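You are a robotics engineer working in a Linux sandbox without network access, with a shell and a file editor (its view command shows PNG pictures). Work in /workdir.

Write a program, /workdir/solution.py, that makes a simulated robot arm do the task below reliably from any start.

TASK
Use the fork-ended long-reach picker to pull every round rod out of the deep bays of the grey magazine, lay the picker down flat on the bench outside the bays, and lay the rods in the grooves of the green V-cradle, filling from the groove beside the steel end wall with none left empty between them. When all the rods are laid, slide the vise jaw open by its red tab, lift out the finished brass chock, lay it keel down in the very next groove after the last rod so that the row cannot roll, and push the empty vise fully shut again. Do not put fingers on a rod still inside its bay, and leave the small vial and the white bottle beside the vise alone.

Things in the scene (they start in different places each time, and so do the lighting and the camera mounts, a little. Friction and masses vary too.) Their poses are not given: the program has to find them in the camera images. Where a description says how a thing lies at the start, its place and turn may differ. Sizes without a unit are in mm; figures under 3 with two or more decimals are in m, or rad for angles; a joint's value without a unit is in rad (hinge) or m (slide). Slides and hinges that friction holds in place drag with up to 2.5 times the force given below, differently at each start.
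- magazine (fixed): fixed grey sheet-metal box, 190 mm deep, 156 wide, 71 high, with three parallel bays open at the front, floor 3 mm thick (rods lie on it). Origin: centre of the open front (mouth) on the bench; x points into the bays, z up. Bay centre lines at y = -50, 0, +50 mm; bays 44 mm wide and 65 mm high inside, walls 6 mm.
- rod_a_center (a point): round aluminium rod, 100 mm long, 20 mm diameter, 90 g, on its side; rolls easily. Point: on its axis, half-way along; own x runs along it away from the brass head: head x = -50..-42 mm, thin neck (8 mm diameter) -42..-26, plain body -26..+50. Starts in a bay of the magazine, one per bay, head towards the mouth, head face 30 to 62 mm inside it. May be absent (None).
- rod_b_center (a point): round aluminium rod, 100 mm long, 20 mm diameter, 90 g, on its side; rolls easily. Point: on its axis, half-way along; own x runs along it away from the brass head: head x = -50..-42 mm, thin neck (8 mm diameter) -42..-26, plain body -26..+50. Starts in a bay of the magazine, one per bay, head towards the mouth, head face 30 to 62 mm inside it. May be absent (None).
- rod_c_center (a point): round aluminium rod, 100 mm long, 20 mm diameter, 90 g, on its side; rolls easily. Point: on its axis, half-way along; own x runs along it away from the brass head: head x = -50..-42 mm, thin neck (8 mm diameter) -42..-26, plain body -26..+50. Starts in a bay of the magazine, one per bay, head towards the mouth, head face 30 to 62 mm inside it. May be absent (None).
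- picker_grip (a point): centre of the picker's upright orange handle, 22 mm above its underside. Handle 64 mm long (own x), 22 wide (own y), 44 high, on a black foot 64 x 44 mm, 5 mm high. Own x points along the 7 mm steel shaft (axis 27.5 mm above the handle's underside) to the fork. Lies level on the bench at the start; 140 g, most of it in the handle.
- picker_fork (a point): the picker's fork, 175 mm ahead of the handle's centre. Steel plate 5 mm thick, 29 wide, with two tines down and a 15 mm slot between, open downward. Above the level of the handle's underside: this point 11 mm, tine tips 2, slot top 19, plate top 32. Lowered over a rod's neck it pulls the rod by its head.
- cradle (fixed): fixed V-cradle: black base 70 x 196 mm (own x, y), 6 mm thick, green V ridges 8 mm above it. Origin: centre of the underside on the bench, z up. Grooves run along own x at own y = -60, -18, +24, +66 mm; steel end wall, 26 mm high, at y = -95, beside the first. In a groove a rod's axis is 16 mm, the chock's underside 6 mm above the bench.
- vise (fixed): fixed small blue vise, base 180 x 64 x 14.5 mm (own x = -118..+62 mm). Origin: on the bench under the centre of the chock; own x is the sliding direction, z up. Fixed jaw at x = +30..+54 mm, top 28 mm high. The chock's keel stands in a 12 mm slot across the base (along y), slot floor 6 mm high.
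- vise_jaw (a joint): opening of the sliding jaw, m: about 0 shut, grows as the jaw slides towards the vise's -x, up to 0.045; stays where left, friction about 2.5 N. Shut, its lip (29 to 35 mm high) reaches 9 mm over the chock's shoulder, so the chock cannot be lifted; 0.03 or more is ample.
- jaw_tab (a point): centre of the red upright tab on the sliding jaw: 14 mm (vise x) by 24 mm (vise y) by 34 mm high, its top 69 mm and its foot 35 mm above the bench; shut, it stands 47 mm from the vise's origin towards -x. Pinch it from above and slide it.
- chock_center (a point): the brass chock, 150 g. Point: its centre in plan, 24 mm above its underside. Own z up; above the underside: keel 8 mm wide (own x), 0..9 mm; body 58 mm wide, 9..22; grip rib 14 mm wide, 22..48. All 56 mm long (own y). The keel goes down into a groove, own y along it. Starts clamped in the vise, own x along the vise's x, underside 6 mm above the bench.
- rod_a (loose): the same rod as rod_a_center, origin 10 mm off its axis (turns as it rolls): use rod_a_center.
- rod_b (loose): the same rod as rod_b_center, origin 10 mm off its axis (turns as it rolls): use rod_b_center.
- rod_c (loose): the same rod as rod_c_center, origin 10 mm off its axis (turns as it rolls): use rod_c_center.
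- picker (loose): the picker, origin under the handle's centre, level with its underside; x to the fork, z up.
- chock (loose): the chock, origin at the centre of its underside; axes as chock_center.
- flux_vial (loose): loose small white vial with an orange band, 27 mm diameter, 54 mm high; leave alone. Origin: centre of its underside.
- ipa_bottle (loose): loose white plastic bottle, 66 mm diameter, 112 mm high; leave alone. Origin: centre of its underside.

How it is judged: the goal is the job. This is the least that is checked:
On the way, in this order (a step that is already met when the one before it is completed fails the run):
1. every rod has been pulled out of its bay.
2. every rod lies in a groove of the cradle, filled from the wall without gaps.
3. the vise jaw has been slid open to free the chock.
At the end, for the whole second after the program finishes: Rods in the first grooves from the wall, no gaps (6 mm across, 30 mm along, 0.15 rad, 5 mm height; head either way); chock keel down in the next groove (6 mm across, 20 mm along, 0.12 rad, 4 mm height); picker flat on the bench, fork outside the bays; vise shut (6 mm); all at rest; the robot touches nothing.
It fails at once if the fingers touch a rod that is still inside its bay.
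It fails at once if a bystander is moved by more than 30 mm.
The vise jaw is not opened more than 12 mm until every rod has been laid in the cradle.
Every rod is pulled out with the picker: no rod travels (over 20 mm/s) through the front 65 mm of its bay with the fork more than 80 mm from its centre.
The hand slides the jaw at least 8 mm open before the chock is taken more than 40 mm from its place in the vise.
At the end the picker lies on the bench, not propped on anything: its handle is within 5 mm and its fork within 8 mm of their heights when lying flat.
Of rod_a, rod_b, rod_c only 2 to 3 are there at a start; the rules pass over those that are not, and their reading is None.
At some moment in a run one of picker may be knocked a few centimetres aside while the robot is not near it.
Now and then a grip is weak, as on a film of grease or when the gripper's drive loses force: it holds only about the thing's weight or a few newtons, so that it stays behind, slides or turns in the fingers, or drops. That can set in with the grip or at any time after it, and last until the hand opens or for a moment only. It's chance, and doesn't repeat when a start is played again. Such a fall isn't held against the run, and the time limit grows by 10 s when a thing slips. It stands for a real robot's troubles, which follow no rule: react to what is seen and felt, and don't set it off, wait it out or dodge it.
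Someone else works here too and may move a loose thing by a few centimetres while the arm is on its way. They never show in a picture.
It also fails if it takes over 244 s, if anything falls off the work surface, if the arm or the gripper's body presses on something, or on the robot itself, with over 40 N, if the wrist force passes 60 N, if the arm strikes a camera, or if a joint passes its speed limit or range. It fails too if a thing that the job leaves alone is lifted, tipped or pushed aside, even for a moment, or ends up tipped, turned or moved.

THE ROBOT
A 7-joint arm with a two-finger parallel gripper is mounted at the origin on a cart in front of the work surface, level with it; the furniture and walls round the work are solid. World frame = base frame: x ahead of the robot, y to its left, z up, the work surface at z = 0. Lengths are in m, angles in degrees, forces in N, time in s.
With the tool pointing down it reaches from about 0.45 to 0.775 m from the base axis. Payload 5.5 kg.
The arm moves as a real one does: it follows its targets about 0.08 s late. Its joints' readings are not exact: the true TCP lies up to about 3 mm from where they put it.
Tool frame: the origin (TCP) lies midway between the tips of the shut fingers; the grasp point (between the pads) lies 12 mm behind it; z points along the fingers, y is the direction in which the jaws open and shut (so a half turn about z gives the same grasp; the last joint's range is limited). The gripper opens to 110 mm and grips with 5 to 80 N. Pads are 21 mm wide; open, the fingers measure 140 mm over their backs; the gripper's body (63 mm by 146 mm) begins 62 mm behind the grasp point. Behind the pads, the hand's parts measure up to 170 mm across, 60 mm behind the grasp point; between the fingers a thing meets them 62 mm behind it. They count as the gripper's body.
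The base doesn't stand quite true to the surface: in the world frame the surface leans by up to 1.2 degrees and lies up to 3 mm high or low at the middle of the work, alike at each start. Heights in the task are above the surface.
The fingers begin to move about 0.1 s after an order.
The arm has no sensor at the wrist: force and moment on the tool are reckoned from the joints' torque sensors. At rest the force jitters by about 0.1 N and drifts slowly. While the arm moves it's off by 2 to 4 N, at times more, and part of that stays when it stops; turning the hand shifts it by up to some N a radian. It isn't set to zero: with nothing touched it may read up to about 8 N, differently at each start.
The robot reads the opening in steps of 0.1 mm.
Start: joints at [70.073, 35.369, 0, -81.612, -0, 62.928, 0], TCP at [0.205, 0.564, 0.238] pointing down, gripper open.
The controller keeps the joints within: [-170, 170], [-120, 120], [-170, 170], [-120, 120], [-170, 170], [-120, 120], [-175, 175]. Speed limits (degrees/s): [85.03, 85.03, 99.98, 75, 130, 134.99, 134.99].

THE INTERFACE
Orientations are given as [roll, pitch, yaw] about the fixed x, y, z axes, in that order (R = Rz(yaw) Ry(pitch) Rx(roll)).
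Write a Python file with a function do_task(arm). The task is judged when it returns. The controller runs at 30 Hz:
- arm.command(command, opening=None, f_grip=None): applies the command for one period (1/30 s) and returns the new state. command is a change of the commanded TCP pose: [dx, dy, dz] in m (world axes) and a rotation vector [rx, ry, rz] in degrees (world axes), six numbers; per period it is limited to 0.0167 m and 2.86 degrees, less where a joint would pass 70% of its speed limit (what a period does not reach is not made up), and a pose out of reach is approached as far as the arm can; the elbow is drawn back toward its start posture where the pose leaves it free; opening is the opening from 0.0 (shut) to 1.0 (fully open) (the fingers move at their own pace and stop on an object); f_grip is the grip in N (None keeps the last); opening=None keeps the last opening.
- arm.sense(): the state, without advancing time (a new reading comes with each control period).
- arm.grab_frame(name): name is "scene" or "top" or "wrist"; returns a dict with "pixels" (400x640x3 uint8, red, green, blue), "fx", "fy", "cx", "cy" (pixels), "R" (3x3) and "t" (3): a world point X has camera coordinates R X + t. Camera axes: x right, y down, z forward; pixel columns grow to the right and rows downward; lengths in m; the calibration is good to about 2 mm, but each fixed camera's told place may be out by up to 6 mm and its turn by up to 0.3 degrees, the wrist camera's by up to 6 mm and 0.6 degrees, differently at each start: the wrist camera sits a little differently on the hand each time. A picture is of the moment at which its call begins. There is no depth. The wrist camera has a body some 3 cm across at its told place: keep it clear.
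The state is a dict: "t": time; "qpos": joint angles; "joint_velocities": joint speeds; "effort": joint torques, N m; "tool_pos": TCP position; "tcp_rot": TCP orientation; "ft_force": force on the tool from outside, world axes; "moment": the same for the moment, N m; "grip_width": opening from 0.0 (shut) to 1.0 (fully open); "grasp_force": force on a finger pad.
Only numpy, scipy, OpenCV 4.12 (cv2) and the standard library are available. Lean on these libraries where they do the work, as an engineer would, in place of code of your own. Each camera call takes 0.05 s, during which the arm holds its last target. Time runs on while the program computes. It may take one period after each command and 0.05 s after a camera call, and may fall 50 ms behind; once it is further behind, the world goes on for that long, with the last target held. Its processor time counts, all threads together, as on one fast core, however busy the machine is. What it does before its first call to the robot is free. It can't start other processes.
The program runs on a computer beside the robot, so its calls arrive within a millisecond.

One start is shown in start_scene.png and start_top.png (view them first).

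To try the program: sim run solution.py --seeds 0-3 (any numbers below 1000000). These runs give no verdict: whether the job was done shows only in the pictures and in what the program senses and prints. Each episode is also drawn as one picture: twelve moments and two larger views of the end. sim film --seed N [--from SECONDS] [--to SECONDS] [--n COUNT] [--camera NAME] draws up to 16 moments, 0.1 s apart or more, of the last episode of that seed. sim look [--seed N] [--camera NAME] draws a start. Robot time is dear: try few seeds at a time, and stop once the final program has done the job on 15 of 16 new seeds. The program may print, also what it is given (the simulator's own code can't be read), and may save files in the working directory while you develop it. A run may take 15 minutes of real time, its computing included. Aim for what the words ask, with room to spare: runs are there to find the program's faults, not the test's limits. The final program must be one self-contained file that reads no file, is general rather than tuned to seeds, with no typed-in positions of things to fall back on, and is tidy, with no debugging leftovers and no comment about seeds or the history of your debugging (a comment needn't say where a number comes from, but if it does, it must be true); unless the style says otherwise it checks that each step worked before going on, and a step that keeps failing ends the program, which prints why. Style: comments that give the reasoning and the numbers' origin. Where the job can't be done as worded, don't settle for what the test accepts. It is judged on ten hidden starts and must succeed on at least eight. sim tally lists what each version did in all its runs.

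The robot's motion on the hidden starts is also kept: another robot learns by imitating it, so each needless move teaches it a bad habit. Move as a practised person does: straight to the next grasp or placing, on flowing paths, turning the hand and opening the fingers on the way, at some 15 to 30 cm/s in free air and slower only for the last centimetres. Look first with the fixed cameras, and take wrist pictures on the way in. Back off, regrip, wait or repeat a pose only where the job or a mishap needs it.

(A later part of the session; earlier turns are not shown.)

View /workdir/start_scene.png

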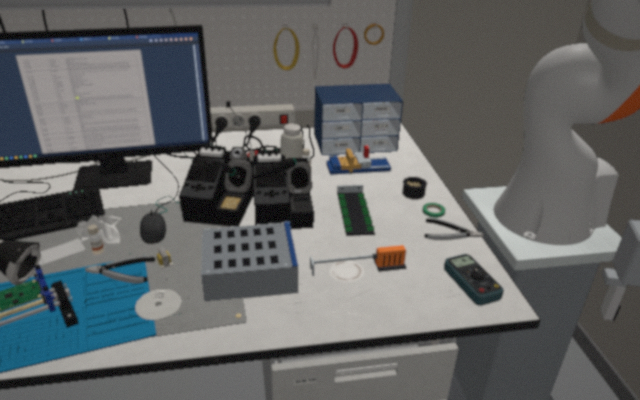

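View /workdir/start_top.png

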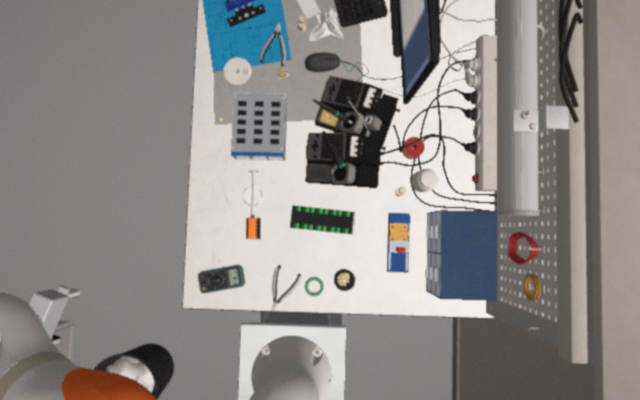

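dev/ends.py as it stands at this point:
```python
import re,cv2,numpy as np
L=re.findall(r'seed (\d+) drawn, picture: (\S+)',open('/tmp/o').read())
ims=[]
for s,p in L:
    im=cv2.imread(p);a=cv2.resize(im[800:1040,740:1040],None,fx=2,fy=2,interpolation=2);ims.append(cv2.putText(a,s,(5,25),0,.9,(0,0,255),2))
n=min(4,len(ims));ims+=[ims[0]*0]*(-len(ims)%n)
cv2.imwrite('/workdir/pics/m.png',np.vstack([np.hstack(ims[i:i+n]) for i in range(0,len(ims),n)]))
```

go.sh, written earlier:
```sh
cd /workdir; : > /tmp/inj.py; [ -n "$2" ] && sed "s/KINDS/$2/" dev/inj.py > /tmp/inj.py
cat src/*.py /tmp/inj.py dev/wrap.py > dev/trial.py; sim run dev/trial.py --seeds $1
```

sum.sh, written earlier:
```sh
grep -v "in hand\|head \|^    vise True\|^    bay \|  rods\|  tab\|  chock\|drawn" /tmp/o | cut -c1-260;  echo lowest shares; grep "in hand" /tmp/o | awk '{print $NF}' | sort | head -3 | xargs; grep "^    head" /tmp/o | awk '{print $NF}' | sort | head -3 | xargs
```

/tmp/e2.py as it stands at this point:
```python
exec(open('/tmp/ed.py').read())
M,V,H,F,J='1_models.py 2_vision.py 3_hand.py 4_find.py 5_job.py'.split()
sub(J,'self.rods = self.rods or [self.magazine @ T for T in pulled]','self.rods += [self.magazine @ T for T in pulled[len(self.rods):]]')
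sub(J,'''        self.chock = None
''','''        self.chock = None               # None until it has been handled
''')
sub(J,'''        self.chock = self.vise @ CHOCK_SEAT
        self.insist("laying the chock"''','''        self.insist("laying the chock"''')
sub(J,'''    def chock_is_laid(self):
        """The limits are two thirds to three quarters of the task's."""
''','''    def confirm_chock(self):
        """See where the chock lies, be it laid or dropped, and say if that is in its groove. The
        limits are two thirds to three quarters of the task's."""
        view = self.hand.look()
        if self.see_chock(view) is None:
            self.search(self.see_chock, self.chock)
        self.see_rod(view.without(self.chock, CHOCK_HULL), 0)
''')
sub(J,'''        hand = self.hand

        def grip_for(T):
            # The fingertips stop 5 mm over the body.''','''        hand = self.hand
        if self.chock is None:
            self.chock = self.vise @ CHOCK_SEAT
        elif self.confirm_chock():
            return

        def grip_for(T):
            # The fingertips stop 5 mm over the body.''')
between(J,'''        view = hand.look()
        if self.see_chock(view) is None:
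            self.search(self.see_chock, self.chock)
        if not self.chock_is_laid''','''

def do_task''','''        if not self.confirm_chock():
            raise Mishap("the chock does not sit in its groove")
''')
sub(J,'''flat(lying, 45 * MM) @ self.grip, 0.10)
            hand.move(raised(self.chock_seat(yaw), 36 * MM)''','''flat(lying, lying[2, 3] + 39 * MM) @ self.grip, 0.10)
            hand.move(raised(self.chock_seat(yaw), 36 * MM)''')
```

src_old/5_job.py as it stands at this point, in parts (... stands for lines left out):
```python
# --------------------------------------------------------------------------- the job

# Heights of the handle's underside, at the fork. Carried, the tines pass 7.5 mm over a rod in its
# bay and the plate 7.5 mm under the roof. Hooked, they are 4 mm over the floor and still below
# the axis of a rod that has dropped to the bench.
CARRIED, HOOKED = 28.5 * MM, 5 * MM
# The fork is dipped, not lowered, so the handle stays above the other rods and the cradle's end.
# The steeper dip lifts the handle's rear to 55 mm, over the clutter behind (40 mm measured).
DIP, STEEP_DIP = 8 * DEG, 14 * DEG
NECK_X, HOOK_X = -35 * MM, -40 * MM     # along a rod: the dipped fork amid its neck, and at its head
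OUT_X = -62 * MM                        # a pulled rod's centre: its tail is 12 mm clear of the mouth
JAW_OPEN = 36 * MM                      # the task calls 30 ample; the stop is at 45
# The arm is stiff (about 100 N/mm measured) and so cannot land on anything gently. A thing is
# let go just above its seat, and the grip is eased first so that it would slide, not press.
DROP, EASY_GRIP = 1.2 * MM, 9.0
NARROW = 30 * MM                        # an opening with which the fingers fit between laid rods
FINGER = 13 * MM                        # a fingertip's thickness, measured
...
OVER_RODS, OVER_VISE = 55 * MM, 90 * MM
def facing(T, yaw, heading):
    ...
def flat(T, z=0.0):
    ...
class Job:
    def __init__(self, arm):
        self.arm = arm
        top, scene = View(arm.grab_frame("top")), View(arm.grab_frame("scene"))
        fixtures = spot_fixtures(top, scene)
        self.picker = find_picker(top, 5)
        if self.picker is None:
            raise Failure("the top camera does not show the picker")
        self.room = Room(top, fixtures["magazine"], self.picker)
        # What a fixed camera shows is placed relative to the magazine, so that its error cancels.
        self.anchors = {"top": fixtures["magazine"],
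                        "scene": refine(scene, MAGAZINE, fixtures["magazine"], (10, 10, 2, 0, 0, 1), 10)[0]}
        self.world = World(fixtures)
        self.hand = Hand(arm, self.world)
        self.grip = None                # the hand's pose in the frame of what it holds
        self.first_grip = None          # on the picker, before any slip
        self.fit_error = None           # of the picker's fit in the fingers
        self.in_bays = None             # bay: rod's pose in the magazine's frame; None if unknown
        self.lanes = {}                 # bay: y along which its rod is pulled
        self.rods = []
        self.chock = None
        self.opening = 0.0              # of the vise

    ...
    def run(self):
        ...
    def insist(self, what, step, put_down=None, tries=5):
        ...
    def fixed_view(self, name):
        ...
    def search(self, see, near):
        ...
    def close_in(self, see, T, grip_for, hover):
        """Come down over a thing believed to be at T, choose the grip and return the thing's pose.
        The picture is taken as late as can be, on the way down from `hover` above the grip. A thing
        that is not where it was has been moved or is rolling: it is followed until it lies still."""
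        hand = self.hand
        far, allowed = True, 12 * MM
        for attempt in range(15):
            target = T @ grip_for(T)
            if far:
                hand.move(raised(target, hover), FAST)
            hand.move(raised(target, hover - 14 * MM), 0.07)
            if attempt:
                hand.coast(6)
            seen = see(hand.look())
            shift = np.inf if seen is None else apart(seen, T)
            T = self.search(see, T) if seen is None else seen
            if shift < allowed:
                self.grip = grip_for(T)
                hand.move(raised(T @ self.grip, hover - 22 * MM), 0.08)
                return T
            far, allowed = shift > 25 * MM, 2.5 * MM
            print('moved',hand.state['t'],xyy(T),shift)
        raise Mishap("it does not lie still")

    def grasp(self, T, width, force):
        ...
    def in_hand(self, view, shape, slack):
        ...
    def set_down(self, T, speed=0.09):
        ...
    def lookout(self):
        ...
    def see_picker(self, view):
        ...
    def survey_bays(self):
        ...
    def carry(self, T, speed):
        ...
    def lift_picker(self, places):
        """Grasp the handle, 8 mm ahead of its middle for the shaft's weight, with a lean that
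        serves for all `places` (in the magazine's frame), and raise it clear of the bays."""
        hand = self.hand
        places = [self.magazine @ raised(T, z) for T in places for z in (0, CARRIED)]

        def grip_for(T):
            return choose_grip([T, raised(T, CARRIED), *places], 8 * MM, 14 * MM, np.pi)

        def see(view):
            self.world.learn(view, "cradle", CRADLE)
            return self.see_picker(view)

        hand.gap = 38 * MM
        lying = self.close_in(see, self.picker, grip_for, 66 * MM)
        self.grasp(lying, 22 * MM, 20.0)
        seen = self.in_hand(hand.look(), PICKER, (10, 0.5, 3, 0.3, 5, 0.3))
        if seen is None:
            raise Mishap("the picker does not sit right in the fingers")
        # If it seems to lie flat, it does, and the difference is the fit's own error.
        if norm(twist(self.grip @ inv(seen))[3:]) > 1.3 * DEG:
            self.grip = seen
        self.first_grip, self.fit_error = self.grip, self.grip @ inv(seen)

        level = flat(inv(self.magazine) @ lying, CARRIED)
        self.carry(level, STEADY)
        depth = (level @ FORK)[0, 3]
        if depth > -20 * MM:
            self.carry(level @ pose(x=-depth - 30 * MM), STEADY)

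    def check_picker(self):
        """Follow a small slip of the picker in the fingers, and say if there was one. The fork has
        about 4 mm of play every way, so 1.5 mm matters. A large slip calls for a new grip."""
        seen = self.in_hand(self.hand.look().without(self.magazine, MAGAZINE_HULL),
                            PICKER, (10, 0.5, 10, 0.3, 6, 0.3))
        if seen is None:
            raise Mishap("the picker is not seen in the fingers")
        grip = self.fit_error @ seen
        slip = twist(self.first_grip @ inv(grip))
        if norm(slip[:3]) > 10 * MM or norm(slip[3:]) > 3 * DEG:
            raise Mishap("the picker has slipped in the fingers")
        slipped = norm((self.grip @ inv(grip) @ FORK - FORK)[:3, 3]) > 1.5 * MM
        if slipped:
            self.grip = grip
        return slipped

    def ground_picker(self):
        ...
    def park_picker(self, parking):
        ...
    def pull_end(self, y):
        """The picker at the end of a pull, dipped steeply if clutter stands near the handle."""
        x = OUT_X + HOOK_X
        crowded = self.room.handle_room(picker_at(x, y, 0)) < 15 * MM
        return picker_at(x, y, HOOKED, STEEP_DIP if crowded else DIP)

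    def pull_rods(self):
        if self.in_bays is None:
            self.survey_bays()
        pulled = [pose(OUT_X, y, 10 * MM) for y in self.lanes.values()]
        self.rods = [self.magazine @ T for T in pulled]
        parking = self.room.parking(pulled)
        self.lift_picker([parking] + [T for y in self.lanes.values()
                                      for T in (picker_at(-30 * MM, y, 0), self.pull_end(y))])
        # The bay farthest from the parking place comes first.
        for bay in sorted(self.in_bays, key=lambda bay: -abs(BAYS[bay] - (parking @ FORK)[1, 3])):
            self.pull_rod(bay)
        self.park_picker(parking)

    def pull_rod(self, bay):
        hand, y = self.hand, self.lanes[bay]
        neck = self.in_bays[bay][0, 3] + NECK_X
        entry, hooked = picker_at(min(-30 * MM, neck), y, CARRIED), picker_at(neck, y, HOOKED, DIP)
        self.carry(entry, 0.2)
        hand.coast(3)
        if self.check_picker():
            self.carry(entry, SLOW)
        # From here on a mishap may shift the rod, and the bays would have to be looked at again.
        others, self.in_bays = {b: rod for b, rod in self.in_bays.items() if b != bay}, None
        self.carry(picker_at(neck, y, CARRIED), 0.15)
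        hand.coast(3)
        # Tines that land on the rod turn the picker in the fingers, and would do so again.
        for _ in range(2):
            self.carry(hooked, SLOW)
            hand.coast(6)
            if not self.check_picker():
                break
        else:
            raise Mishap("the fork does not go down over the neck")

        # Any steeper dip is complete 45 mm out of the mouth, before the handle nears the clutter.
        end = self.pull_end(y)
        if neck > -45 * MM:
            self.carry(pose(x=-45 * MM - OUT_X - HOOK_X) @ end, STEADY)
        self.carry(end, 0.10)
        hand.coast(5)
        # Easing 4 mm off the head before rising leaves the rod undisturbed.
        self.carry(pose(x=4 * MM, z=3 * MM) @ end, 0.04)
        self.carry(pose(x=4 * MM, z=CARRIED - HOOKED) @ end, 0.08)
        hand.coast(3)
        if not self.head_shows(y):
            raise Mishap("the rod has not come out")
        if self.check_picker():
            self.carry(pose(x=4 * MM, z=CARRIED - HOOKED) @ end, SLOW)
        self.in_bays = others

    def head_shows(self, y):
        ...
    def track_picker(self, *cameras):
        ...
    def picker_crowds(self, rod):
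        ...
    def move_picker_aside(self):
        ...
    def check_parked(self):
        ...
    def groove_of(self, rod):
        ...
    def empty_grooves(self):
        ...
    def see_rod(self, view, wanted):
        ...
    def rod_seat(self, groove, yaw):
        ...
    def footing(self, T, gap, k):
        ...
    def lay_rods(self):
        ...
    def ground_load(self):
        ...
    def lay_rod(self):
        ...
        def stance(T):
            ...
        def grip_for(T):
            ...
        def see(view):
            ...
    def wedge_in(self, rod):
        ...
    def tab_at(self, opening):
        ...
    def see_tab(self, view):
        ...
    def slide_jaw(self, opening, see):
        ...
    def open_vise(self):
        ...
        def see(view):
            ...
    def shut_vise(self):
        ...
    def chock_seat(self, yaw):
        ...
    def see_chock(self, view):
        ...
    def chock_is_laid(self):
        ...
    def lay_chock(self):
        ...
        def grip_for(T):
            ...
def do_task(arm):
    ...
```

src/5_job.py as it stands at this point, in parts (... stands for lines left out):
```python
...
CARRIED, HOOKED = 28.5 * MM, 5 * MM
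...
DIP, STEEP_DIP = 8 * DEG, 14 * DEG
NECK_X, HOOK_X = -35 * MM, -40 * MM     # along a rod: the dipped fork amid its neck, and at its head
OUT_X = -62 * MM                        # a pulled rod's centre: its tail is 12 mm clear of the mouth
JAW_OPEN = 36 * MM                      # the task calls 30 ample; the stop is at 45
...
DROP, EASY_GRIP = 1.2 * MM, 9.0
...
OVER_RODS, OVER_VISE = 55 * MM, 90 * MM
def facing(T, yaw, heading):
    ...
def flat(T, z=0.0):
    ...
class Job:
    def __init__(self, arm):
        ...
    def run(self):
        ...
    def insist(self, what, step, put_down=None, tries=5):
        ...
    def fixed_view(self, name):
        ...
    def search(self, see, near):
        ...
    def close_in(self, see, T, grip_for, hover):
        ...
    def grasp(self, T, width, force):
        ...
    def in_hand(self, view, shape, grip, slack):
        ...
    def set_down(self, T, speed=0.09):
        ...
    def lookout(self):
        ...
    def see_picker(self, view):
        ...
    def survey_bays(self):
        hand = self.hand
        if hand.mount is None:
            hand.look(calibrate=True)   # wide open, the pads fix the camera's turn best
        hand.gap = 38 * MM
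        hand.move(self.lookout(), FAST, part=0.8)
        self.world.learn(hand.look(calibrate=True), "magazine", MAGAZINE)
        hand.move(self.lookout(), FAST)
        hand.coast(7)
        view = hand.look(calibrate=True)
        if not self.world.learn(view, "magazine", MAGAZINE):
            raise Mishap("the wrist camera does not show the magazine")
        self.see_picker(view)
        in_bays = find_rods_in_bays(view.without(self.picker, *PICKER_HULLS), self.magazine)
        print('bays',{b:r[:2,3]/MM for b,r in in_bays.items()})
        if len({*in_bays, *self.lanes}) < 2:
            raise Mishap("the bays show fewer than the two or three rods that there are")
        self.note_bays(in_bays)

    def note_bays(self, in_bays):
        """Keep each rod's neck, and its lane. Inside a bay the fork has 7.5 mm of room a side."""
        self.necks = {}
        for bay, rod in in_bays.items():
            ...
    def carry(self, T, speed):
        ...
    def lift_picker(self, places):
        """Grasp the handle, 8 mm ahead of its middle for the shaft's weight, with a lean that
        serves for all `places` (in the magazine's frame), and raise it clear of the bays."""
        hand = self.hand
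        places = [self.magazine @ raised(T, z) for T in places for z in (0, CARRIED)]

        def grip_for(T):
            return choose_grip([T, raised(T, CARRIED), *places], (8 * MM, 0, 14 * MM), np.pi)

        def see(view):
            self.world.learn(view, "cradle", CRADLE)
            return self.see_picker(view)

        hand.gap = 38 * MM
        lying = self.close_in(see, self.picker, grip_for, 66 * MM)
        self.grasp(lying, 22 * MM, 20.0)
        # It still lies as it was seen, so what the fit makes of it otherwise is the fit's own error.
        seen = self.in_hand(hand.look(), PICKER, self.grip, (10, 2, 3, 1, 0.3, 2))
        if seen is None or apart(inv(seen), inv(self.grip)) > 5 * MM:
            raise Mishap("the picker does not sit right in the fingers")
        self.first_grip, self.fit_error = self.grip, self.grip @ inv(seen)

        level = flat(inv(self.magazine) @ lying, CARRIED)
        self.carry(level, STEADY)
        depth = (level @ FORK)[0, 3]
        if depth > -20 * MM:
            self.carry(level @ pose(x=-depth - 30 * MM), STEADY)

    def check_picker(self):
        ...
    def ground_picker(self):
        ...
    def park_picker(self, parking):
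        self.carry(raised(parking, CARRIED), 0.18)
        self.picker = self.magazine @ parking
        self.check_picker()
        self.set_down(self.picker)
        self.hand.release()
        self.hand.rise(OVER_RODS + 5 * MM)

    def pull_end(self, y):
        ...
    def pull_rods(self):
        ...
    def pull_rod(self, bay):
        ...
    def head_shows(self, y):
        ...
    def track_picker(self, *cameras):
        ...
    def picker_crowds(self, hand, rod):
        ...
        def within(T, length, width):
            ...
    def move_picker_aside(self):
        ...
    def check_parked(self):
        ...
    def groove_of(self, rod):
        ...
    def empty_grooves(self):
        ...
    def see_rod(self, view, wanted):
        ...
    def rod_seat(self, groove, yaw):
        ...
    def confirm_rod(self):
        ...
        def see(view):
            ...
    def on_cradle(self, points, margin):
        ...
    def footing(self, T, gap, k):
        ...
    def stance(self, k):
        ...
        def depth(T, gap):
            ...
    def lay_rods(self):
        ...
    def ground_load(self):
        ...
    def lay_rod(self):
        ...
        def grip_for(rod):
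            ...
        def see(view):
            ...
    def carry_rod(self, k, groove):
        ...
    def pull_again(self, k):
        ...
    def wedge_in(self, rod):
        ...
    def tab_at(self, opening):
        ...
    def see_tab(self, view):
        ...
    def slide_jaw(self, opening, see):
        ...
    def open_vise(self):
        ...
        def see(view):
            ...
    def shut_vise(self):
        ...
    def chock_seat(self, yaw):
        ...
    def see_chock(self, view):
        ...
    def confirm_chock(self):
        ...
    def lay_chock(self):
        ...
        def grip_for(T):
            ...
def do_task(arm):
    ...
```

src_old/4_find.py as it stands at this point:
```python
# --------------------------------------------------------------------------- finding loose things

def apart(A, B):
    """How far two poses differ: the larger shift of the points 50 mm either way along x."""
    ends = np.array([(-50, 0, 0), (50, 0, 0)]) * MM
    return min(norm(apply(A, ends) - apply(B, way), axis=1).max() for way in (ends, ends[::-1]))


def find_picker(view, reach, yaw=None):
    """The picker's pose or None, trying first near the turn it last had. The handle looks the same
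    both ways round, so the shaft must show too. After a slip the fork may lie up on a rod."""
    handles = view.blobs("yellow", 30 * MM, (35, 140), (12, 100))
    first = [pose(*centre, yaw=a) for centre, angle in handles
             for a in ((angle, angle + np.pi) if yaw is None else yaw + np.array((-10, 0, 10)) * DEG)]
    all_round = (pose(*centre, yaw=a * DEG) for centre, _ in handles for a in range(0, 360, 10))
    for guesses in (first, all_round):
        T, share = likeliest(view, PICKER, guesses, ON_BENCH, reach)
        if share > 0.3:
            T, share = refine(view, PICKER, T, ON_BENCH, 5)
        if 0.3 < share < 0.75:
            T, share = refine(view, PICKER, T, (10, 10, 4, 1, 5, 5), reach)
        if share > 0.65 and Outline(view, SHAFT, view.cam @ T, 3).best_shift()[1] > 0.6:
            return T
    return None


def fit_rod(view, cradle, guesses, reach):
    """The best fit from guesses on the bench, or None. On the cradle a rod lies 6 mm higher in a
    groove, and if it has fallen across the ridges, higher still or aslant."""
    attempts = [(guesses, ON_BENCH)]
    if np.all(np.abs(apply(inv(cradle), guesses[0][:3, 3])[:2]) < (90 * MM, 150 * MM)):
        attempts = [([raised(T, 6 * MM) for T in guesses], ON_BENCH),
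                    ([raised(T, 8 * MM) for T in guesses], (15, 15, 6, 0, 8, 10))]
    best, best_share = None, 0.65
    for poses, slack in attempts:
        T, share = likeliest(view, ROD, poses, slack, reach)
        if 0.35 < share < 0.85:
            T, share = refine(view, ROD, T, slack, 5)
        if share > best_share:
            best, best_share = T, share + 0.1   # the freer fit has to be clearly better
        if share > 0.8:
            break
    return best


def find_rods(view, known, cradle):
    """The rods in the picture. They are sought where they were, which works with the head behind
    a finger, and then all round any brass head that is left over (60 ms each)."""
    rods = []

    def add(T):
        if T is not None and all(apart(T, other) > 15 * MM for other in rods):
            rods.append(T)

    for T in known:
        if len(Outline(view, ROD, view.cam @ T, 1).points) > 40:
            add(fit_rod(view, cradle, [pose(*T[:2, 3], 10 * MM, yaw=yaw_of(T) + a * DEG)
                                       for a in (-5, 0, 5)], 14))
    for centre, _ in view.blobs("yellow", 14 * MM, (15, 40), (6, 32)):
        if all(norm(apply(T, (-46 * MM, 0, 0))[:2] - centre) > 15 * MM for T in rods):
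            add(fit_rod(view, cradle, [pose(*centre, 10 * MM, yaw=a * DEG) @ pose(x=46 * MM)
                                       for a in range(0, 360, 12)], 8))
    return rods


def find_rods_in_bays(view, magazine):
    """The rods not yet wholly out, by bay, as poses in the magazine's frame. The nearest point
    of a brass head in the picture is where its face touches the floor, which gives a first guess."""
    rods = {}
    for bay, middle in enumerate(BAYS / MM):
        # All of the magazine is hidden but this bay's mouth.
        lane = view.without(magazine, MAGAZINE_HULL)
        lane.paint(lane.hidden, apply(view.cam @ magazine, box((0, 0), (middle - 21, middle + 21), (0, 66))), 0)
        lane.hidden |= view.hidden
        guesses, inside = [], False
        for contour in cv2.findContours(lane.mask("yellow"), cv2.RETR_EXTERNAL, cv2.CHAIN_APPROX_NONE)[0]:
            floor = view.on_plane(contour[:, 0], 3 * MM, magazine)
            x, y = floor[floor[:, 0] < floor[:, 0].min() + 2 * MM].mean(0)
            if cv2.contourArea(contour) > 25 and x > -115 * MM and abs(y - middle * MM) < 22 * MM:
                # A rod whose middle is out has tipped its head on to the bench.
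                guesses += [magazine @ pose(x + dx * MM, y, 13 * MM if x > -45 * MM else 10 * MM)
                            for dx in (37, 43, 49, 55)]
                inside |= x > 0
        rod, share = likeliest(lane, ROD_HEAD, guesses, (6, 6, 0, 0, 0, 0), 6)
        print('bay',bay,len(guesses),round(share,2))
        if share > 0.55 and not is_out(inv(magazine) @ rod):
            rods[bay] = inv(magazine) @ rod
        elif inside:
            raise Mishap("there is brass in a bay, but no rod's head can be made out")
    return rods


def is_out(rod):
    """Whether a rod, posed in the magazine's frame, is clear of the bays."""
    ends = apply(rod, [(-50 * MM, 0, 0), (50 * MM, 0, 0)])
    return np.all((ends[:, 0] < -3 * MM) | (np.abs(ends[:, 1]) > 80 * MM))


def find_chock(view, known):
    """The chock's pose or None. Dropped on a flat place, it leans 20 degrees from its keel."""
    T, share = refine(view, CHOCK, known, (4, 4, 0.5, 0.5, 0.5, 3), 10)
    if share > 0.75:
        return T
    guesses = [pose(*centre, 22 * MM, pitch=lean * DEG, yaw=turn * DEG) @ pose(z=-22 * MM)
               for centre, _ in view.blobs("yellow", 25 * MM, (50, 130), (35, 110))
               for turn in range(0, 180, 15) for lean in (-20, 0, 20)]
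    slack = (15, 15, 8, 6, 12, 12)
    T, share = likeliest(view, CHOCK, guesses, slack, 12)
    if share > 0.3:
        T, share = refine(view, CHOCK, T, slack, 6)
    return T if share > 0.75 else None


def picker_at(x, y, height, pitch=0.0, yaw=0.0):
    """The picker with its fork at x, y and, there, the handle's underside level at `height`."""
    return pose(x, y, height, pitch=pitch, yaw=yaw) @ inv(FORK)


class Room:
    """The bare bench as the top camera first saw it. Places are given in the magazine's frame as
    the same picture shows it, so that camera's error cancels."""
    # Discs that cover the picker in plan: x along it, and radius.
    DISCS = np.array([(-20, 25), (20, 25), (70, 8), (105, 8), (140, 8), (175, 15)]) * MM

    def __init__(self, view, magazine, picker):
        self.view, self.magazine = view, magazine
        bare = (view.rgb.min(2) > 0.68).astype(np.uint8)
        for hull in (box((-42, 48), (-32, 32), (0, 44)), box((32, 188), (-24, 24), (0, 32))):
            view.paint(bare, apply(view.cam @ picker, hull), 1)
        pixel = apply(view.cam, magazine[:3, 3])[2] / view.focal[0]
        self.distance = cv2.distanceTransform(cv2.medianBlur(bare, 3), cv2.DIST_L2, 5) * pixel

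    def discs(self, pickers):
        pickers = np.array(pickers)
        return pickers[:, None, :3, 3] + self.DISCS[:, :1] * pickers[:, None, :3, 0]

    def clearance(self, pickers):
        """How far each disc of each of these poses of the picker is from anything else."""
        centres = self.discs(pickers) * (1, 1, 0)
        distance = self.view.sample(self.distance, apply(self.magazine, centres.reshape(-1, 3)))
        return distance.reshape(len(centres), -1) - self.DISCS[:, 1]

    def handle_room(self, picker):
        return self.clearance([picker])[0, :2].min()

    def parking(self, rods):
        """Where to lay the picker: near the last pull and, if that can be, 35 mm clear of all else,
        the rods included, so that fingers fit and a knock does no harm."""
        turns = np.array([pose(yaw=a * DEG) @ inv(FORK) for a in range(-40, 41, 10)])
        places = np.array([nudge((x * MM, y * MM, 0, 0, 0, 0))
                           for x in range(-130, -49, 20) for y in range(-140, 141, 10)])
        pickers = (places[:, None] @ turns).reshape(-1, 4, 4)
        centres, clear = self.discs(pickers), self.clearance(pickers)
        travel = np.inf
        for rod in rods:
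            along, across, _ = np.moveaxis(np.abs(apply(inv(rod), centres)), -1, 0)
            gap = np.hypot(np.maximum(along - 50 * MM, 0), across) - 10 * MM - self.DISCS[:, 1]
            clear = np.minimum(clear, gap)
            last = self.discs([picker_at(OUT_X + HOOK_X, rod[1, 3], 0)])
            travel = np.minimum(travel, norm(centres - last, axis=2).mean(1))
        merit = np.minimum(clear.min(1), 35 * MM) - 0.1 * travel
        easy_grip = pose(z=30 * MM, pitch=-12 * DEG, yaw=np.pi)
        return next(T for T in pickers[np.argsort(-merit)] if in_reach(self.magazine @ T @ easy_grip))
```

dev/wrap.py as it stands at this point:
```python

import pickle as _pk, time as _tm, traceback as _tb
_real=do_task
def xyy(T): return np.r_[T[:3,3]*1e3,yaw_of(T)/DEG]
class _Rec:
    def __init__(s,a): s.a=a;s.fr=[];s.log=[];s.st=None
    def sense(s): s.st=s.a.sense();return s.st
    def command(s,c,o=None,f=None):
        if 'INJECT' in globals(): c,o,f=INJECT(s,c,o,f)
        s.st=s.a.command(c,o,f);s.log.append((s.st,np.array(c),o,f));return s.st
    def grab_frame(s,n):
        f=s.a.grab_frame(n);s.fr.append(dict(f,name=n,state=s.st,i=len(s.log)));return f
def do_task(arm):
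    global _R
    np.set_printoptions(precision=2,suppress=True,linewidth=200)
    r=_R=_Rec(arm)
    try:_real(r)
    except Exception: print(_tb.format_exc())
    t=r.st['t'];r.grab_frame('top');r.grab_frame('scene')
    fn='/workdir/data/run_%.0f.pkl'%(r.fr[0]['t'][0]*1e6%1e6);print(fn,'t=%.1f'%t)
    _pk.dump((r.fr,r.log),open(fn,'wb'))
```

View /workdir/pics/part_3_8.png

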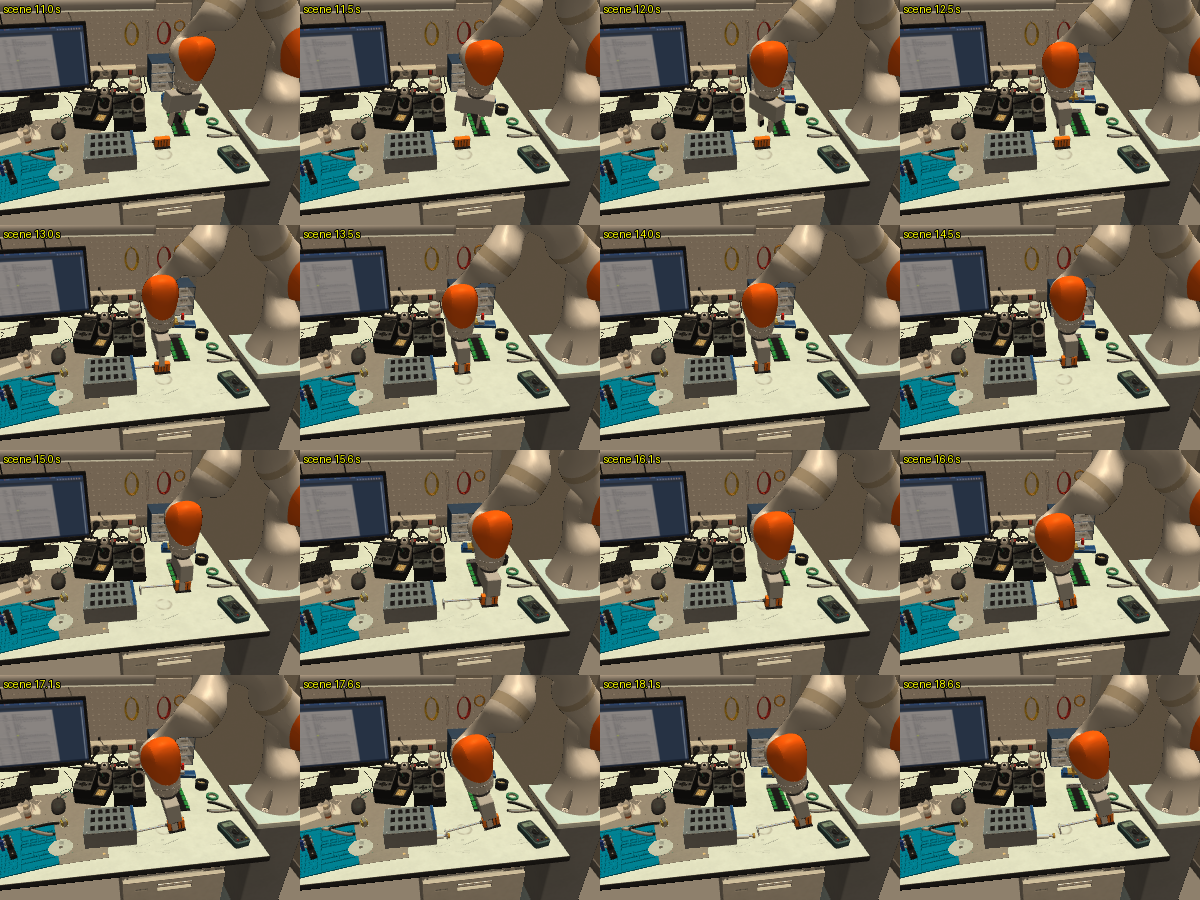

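```bash
cd /workdir; cat > /tmp/e3.py <<'E'
exec(open('/tmp/ed.py').read())
M,V,H,F,J='1_models.py 2_vision.py 3_hand.py 4_find.py 5_job.py'.split()
sub(J,'''        self.fit_error = None           # of the picker's fit in the fingers
''','''        self.sight = None               # the hand in the wrist camera, going by the held picker
        self.parked = False
''')
between(J,'''        # It still lies as it was seen, so''','''        level = flat(''','''        self.parked = False
        if self.sight is None:
            # The first time it is known to lie flat, and all later fits are measured against this.
            view = hand.look()
            seen = self.in_hand(view, PICKER, self.grip, (10, 2, 3, 1, 0.3, 2))
            if seen is None or apart(inv(seen), inv(self.grip)) > 5 * MM:
                raise Mishap("the picker does not sit right in the fingers")
            self.sight = view.cam @ view.hand @ inv(seen) @ self.grip
        else:
            self.grip = self.picker_grip()
        self.first_grip = self.grip

''')
between(J,'''    def check_picker(self):''','''        slip = twist(''','''    def picker_grip(self):
        """The grip on the picker as it is now. Between flat pads it can only slide and pitch, and
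        with all else held the fit places the fork to 1 mm, although the fork is out of sight."""
        view = self.hand.look().without(self.magazine, MAGAZINE_HULL)
        view.hand = inv(view.cam) @ self.sight
        grip = self.in_hand(view, PICKER, self.grip, (10, 0, 10, 0, 6, 0))
        if grip is None:
            raise Mishap("the picker is not seen in the fingers")
        return grip

    def check_picker(self):
        """Follow a small slip of the picker in the fingers, and say if there was one. The fork has
        about 4 mm of play every way, so 2 mm matters. A large slip calls for a new grip."""
        grip = self.picker_grip()
''')
sub(J,'''        self.hand.release()
        self.hand.rise(OVER_RODS + 5 * MM)
''','''        self.hand.release()
        self.parked = True
        self.hand.rise(OVER_RODS + 5 * MM)
''')
sub(J,'''        self.note_bays(in_bays)

''','''        self.note_bays(in_bays)
        # A picker that was put down after a slip may hide a rod.
        self.overlooked = not self.parked and any(bay not in in_bays and not self.head_shows(y)
                                                  for bay, y in self.lanes.items())

''')
sub(J,'''        self.lanes = {} ''','''        self.overlooked = False         # whether the last look into the bays may have missed a rod
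        self.lanes = {} ''')
sub(J,'''            self.survey_bays()
        pulled =''','''            self.survey_bays()
        if self.parked and not self.necks:
            return
        pulled =''')
sub(J,'''            self.pull_rod(bay)
        self.park_picker(parking)
''','''            self.pull_rod(bay)
        self.park_picker(parking)
        if self.overlooked:
            self.necks = None
            self.pull_rods()
''')
sub(J,'picker_at(x, y, HOOKED, STEEP_DIP if','picker_at(x, y, HOOKED - FLOOR, STEEP_DIP if')
sub(J,'''        # Any steeper dip is complete 45 mm out of the mouth, before the handle nears the clutter.
''','''        # Any steeper dip is complete 45 mm out of the mouth, before the handle nears the clutter.
        # There the rod tips off the bay's floor, and from there on the fork follows it down.
''')
sub(J,'pose(x=-45 * MM - OUT_X - HOOK_X) @ end','pose(x=-45 * MM - OUT_X - HOOK_X, z=FLOOR) @ end')
sub(J,'''        self.carry(pose(x=4 * MM, z=CARRIED - HOOKED) @ end, 0.08)
''','''        unhooked = pose(x=4 * MM, z=CARRIED - HOOKED + FLOOR) @ end
        self.carry(unhooked, 0.08)
''')
sub(J,'self.carry(pose(x=4 * MM, z=CARRIED - HOOKED) @ end, SLOW)','self.carry(unhooked, SLOW)')
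sub(J,'''Hooked, they are 4 mm over the floor and still below
# the axis of a rod that has dropped to the bench.
CARRIED, HOOKED = 28.5 * MM, 5 * MM''','''Hooked, they are 4 mm over the bay's floor.
CARRIED, HOOKED, FLOOR = 28.5 * MM, 5 * MM, 3 * MM''')
sub(J,'8 * DEG, 14 * DEG','8 * DEG, 15 * DEG')
between(J,'''        far, allowed = True''','''        raise Mishap("it does not lie still")''','''        far, allowed = True, 12 * MM
        for attempt in range(12):
            grip = grip_for(T)
            if far:
                hand.move(T @ raised(grip, hover), FAST)
            hand.move(T @ raised(grip, hover - 14 * MM), 0.07)
            if attempt:
                hand.coast(6)
            seen = see(hand.look())
            lost = seen is None
            before, T = T, self.search(see, T) if lost else seen
            if apart(before, T) < allowed and (attempt or not lost):
                self.grip = grip_for(T)
                if lost:
                    hand.move(T @ raised(self.grip, hover), FAST)
                hand.move(T @ raised(self.grip, hover - 22 * MM), 0.08)
                return T
            far, allowed = lost or apart(before, T) > 25 * MM, 2.5 * MM
            print('moved',hand.state['t'],xyy(T),apart(before,T),lost)
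''')
between(F,'''def find_chock(''','''def picker_at''','''def find_chock(view, known):
    """The chock's pose or None. Dropped, it leans: 20 degrees on the bench, more against a rod."""
    T, share = refine(view, CHOCK, known, (4, 4, 0.5, 0.5, 0.5, 3), 10)
    if share > 0.8:
        return T
    guesses = [pose(*centre, 26 * MM, pitch=lean * DEG, yaw=turn * DEG) @ pose(z=-22 * MM)
               for centre, _ in view.blobs("yellow", 25 * MM, (50, 130), (35, 110))
               for turn in range(0, 180, 15) for lean in (-30, -15, 0, 15, 30)]
    slack, fits = (15, 15, 8, 6, 10, 12), [(T, share + 0.05)]
    for poses in ([known], guesses):
        T, share = likeliest(view, CHOCK, poses, slack, 12)
        if share > 0.3:
            fits.append(refine(view, CHOCK, T, slack, 6))
    T, share = max(fits, key=lambda f: f[1])
    print('  chockfits',[round(f[1],2) for f in fits],len(guesses))
    return T if share > 0.75 else None


''')
E
python3 /tmp/e3.py
sed -i "s/_pk.dump((r.fr,r.log)/_pk.dump((r.fr[:90],r.log[:4500])/" dev/wrap.py; rm data/run_*.pkl; df -h /workdir | tail -1
sh dev/go.sh 8-11 "picker chock" > /tmp/o; cp /tmp/o /tmp/o_inj3; sh dev/sum.sh; grep "  chock" /tmp/o; python3 dev/ends.py
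```

View /workdir/pics/m.png

```text
/dev/vda        252G  2.9G   79G   4% /
seed 8: ran (56.57 s)
  peaks (forces smoothed over 0.04 s; joint_speed as a share of its limit): {'wrist_N': 33.87, 'joint_speed': 0.6}; upsets: ['picker was moved 16 mm at 2.0 s', 'picker knocked at 31.3 s']
  printed:
    bays {0: array([108.64, -50.28]), 2: array([85.17, 47.98])}
    INJECT picker 2.94 8.84
    At 9.4 s, pulling out the rods: the hand met 37 N.
    touched 9.5833 [ 1.52  0.02 27.47]
    bays {2: array([85.3 , 48.16])}
    bays {0: array([-20.05, -53.27])}
    track scene [-120.96  130.34    0.13   40.65] [-130.  110.    0.   40.]
    track scene [-115.19  155.49    0.14   42.54] [-121.02  130.64    0.14   40.75]
    track top [-113.08  155.87    0.12   41.65] [-115.13  154.64    0.12   42.44]
    INJECT chock 1.67 49.48
    At 49.8 s, laying the chock: it slipped out of the fingers.
    track top [-113.2   155.86    0.12   41.67] [-113.08  155.87    0.12   41.65]
    Done.
    [-1.75  1.98 -0.3 ] [-0.28  0.21  0.33] -0.6720176381482835 [0.39 0.4 ] [-0.03 -0.05  0.2   0.2   0.11 -0.03  0.12]
    /workdir/data/run_943375.pkl t=55.2
seed 9: ran (74.83 s, 0.32 s of it while the program computed)
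  peaks (forces smoothed over 0.04 s; joint_speed as a share of its limit): {'wrist_N': 17.8, 'joint_speed': 0.6}; upsets: ['picker was moved 22 mm at 2.0 s', 'picker knocked at 41.0 s']
  printed:
    bays {0: array([102.92, -47.24]), 1: array([80.38,  0.85]), 2: array([79.75, 52.05])}
    INJECT picker 1.05 7.14
    At 7.9 s, pulling out the rods: the picker has slipped in the fingers.
    touched 8.175 [ 1.87 -0.01 28.4 ]
    bays {1: array([80.61,  0.79]), 2: array([79.61, 51.7 ])}
    At 18.5 s, pulling out the rods: the rod has not come out.
    bays {0: array([116.95, -45.16]), 1: array([62.6 ,  0.31]), 2: array([79.87, 51.64])}
    track scene [-160.98   69.84   -0.05   39.39] [-129.85  110.11    0.01   40.03]
    track scene [-161.16   69.61   -0.07   39.32] [-161.01   69.81   -0.07   39.4 ]
    track top [-161.21   71.51   -0.1    38.92] [-163.76   68.51   -0.1    39.39]
    INJECT chock 1.38 63.43
    At 63.8 s, laying the chock: it slipped out of the fingers.
    track top [-161.12   71.4    -0.1    38.87] [-161.21   71.51   -0.1    38.92]
    Done.
    [ 2.22  1.95 -1.62] [ 0.28  0.34 -0.05] -1.0108436046921006 [0.46 0.54] [-0.02  0.09  0.29  0.37 -0.1  -0.08  0.31]
    /workdir/data/run_951072.pkl t=73.4
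seed 10: stopped at 57.48 s: the force at the wrist passed 60 N (57.48 s, 0.68 s of it while the program computed)
  peaks (forces smoothed over 0.04 s; joint_speed as a share of its limit): {'wrist_N': 62.3, 'joint_speed': 0.62}; upsets: ['picker knocked at 49.8 s']
  printed:
    bays {1: array([93.12,  2.6 ]), 2: array([97.61, 52.19])}
    INJECT picker 2.48 8.8
    At 9.8 s, pulling out the rods: the hand met 30 N.
    touched 10.0667 [ 1.68 -0.09 28.08]
    bays {1: array([93.29,  2.51])}
    moved 14.4833 [460.74 223.54  -0.    -6.42] 0.02020424206189318 False
    bays {2: array([-5.4, 51.2])}
    At 28.9 s, pulling out the rods: the picker is not seen in the fingers.
    touched 29.4667 [-0.05 -0.24 17.17]
    At 32.3 s, pulling out the rods: the picker has slipped in the fingers.
    touched 33.025 [ 0.03 -0.03 14.02]
    At 36.7 s, pulling out the rods: the picker has slipped in the fingers.
    touched 37.7083 [-0.01  0.04  2.44]
    bays {}
    bays {}
    track scene [-73.65  27.94  -0.03 -20.7 ] [-109.94  -61.23   -0.03  -30.33]
    moved 49.975 [629.67 214.64  10.   -40.14] 0.09267632768937611 False
    track scene [-69.26  38.52  -0.03 -18.39] [-73.65  27.94  -0.03 -20.7 ]
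seed 11: ran (62.04 s, 0.46 s of it while the program computed)
  peaks (forces smoothed over 0.04 s; joint_speed as a share of its limit): {'wrist_N': 27.16, 'joint_speed': 0.59}; upsets: ['picker knocked at 27.4 s']
  printed:
    bays {0: array([ 84.59, -45.51]), 1: array([111.34,   0.14]), 2: array([102.14,  48.9 ])}
    INJECT picker 0.92 7.11
    At 7.5 s, pulling out the rods: the picker is not seen in the fingers.
    touched 7.825 [-0.09 -0.83 27.91]
    track scene [-103.02  -89.52   -7.2   -27.07] [ -88.21 -119.7    -0.02  -30.08]
    moved 32.2917 [574.43 122.8   10.    -7.79] 0.004218369501331389 True
    track scene [-103.08  -89.38   -7.97  -27.29] [-103.02  -89.52   -7.2   -27.07]
    track scene [-107.53  -96.32  -13.68  -29.46] [-103.08  -89.38   -7.97  -27.29]
    track top [-100.87  -82.76   -0.09  -28.1 ] [-107.77  -97.45  -13.7   -29.59]
    INJECT chock 1.08 50.97
    At 50.4 s, laying the chock: it slipped out of the fingers.
    track top [-100.83  -82.87   -0.09  -28.11] [-100.87  -82.76   -0.09  -28.1 ]
    Done.
    [1.3  4.54 3.6 ] [-0.16  0.46  0.15] -2.0970455247289035 [0.48 0.54] [-0.04  0.03  0.3   0.1   0.1  -0.11  0.14]
    /workdir/data/run_937570.pkl t=60.6
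4 run
lowest shares
0.27 0.36 0.86
-0.014388323 0.015533328 0.019757986
      chock 46.7 [ 0.57 -0.18  0.15  0.35  0.38  0.03]
      chock 50.4 [ 0.26 -3.71  0.02  0.4   0.59  0.09]
      chock 60.9 [ 1.    5.69  0.44  0.26  0.24 -0.03]
      chockfits [np.float64(0.12), np.float64(0.81)] 60
      chock 64.3 [ 18.33 -10.2   11.14  -1.47   6.36 165.11]
      chockfits [np.float64(0.82), np.float64(0.88), np.float64(0.88)] 60
      chock 64.9 [-0.04 -1.87 -0.56 -6.93 -1.88  0.14]
      chock 68.6 [ 0.05 -0.44 -0.35 -0.05 -0.13 -0.32]
      chock 48.7 [ 2.93  7.28  0.39  0.17  0.01 -0.84]
      chock 50.9 [-2.05 -0.31  0.36  0.23  0.4  -0.4 ]
      chock 51.2 [-0.12 -0.36 -0.01  0.03  0.27  0.18]
      chock 55.8 [-0.69  0.16  0.28  0.16  0.46 -0.29]
```

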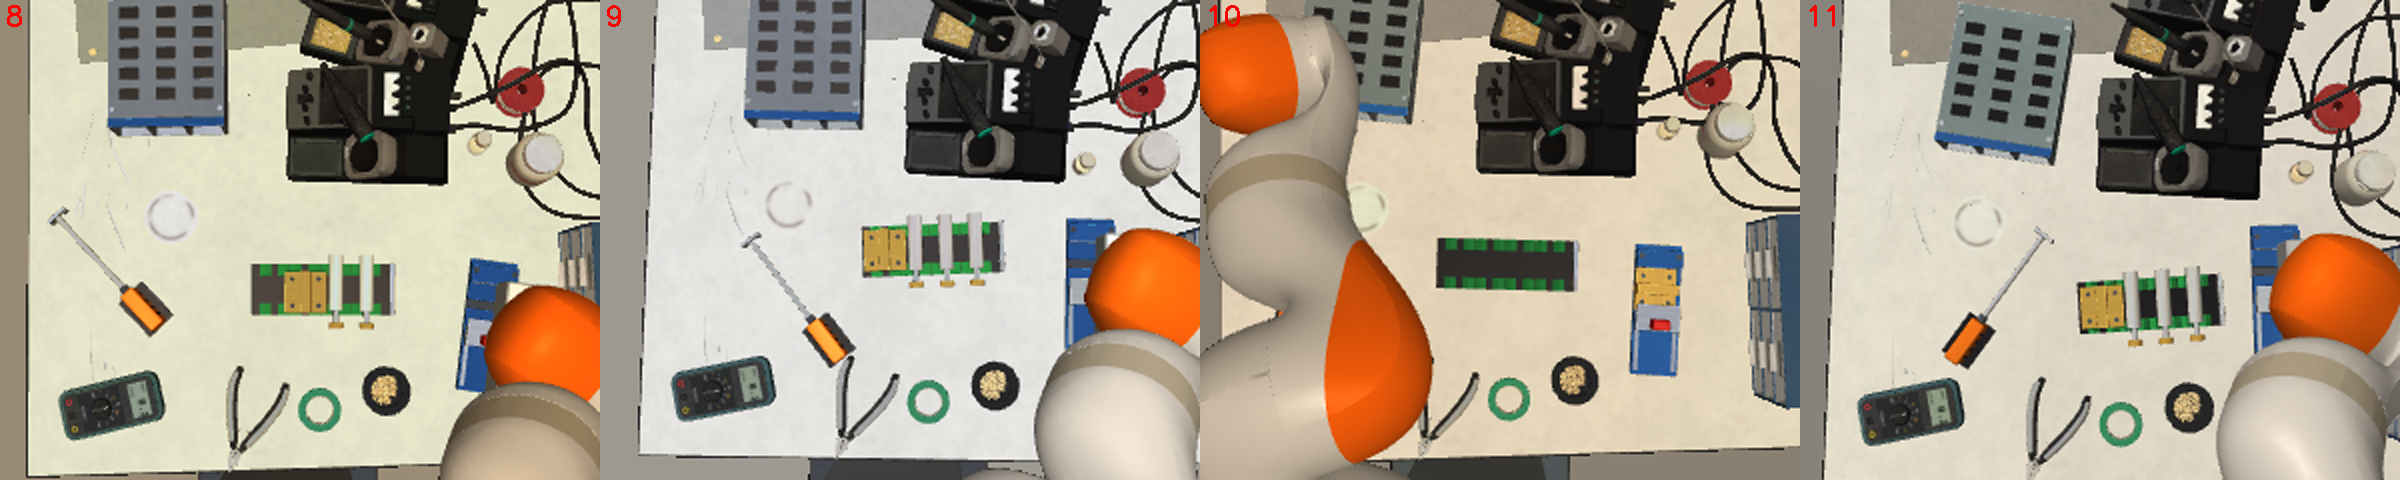

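```bash
cd /workdir; cp data/run_951072.pkl data/j9.pkl;  cp data/run_937570.pkl data/j11.pkl; awk '/^seed 9:/,/At 18.5/' /tmp/o | cut -c1-150;awk '/^seed 10:/,/^seed 11:/' /tmp/o | cut -c1-150; sim film --seed 10 --from 24 --to 57.4 --n 16 --camera wrist
```

View /workdir/pics/part_4_10.png

```text
seed 9: ran (74.83 s, 0.32 s of it while the program computed)
  peaks (forces smoothed over 0.04 s; joint_speed as a share of its limit): {'wrist_N': 17.8, 'joint_speed': 0.6}; upsets: ['picker was moved 22 mm at
  printed:
    bay 0 4 0.94
    bay 1 4 0.96
    bay 2 4 0.91
    bays {0: array([102.92, -47.24]), 1: array([80.38,  0.85]), 2: array([79.75, 52.05])}
    INJECT picker 1.05 7.14
      in hand 6.1 [-0.39  0.02 -0.1  -0.35 -0.1   0.09] 0.91
      in hand 6.6 [-0.11 -0.   -0.09  0.    0.62 -0.  ] 0.93
      in hand 7.9 [ -4.86   0.   -29.59   0.    -5.48  -0.  ] 0.93
    At 7.9 s, pulling out the rods: the picker has slipped in the fingers.
    touched 8.175 [ 1.87 -0.01 28.4 ]
    bay 0 0 0.0
    bay 1 4 0.96
    bay 2 4 0.91
    bays {1: array([80.61,  0.79]), 2: array([79.61, 51.7 ])}
    head 0.46068653
      in hand 13.8 [ 0.07 -0.    0.09 -0.   -0.15 -0.  ] 0.9
      in hand 15.3 [-0.1  -0.    0.12  0.    0.58 -0.  ] 0.93
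      in hand 16.4 [-0.14 -0.    0.04  0.    0.61 -0.  ] 0.93
    head -0.014388323
    At 18.5 s, pulling out the rods: the rod has not come out.
seed 10: stopped at 57.48 s: the force at the wrist passed 60 N (57.48 s, 0.68 s of it while the program computed)
  peaks (forces smoothed over 0.04 s; joint_speed as a share of its limit): {'wrist_N': 62.3, 'joint_speed': 0.62}; upsets: ['picker knocked at 49.8 s
  printed:
    bay 0 0 0.0
    bay 1 4 1.0
    bay 2 4 1.0
    bays {1: array([93.12,  2.6 ]), 2: array([97.61, 52.19])}
    INJECT picker 2.48 8.8
      in hand 6.3 [-0.61  0.   -0.15 -0.66  0.11 -0.09] 0.95
      in hand 7.2 [ 0.06  0.    0.17 -0.    0.08  0.  ] 0.96
      in hand 8.4 [ 0.03  0.    0.16 -0.    0.25  0.  ] 0.96
    At 9.8 s, pulling out the rods: the hand met 30 N.
    touched 10.0667 [ 1.68 -0.09 28.08]
    bay 0 0 0.0
    bay 1 4 1.0
    bay 2 0 0.0
    bays {1: array([93.29,  2.51])}
    head 0.021903634
    moved 14.4833 [460.74 223.54  -0.    -6.42] 0.02020424206189318 False
      in hand 16.3 [-0.05 -0.   -0.08 -0.    0.08  0.  ] 0.96
      in hand 17.0 [-0.01 -0.   -0.01 -0.    0.02  0.  ] 0.96
      in hand 18.1 [ 0.02  0.    0.12 -0.    0.16  0.  ] 0.96
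    head 0.42434645
      in hand 20.3 [ 0.03 -0.    0.07 -0.    0.01  0.  ] 0.96
      in hand 20.9 [ 0.   -0.   -0.   -0.    0.03  0.  ] 0.96
    bay 0 0 0.0
    bay 1 4 0.89
    bay 2 4 0.61
    bays {2: array([-5.4, 51.2])}
      in hand 28.0 [-0.29 -0.    0.02  0.    0.11  0.  ] 0.97
      in hand 28.9 [ 9.33 -0.    5.98 -0.    2.03 -0.  ] 0.36
    At 28.9 s, pulling out the rods: the picker is not seen in the fingers.
    touched 29.4667 [-0.05 -0.24 17.17]
      in hand 31.9 [-0.2  -0.   -0.08 -0.    0.08  0.  ] 0.96
      in hand 32.3 [  0.15   0.   -12.64   0.     0.02   0.  ] 0.96
    At 32.3 s, pulling out the rods: the picker has slipped in the fingers.
    touched 33.025 [ 0.03 -0.03 14.02]
      in hand 35.3 [ 1.65 -0.    2.63  0.   -3.32 -0.  ] 0.93
      in hand 35.8 [ 0.02 -0.    0.01  0.   -0.03 -0.  ] 0.93
      in hand 36.3 [ 0.72 -0.   -0.3   0.   -2.62 -0.  ] 0.88
      in hand 36.7 [ 1.21 -0.   -0.39  0.   -2.87 -0.  ] 0.88
    At 36.7 s, pulling out the rods: the picker has slipped in the fingers.
    touched 37.7083 [-0.01  0.04  2.44]
    bay 0 0 0.0
    bay 1 0 0.0
    bay 2 0 0.0
    bays {}
    head 0.015533328
      in hand 43.7 [ 1.63 -0.    2.61  0.   -3.49 -0.  ] 0.92
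      in hand 44.4 [-0.03 -0.   -0.05  0.    0.03 -0.  ] 0.92
    bay 0 0 0.0
    bay 1 0 0.0
    bay 2 0 0.0
    bays {}
    track scene [-73.65  27.94  -0.03 -20.7 ] [-109.94  -61.23   -0.03  -30.33]
      rods 50.0 0 set() [-46.   63.8  10.  -33.3] [ -4.6  63.1  10.  -30.8]
    moved 49.975 [629.67 214.64  10.   -40.14] 0.09267632768937611 False
    track scene [-69.26  38.52  -0.03 -18.39] [-73.65  27.94  -0.03 -20.7 ]
      rods 51.0 0 set() [-46.3  64.1  10.  -33. ] [ -4.7  62.9  10.  -31.9]
      in hand 54.0 [-0.22 -0.   -0.1  -0.    0.09  0.  ] 0.96
      in hand 54.7 [-0.03 -0.   -0.01  0.    0.    0.  ] 0.97
seed 11: ran (62.04 s, 0.46 s of it while the program computed)
picture: /workdir/pics/part_4_10.png
```

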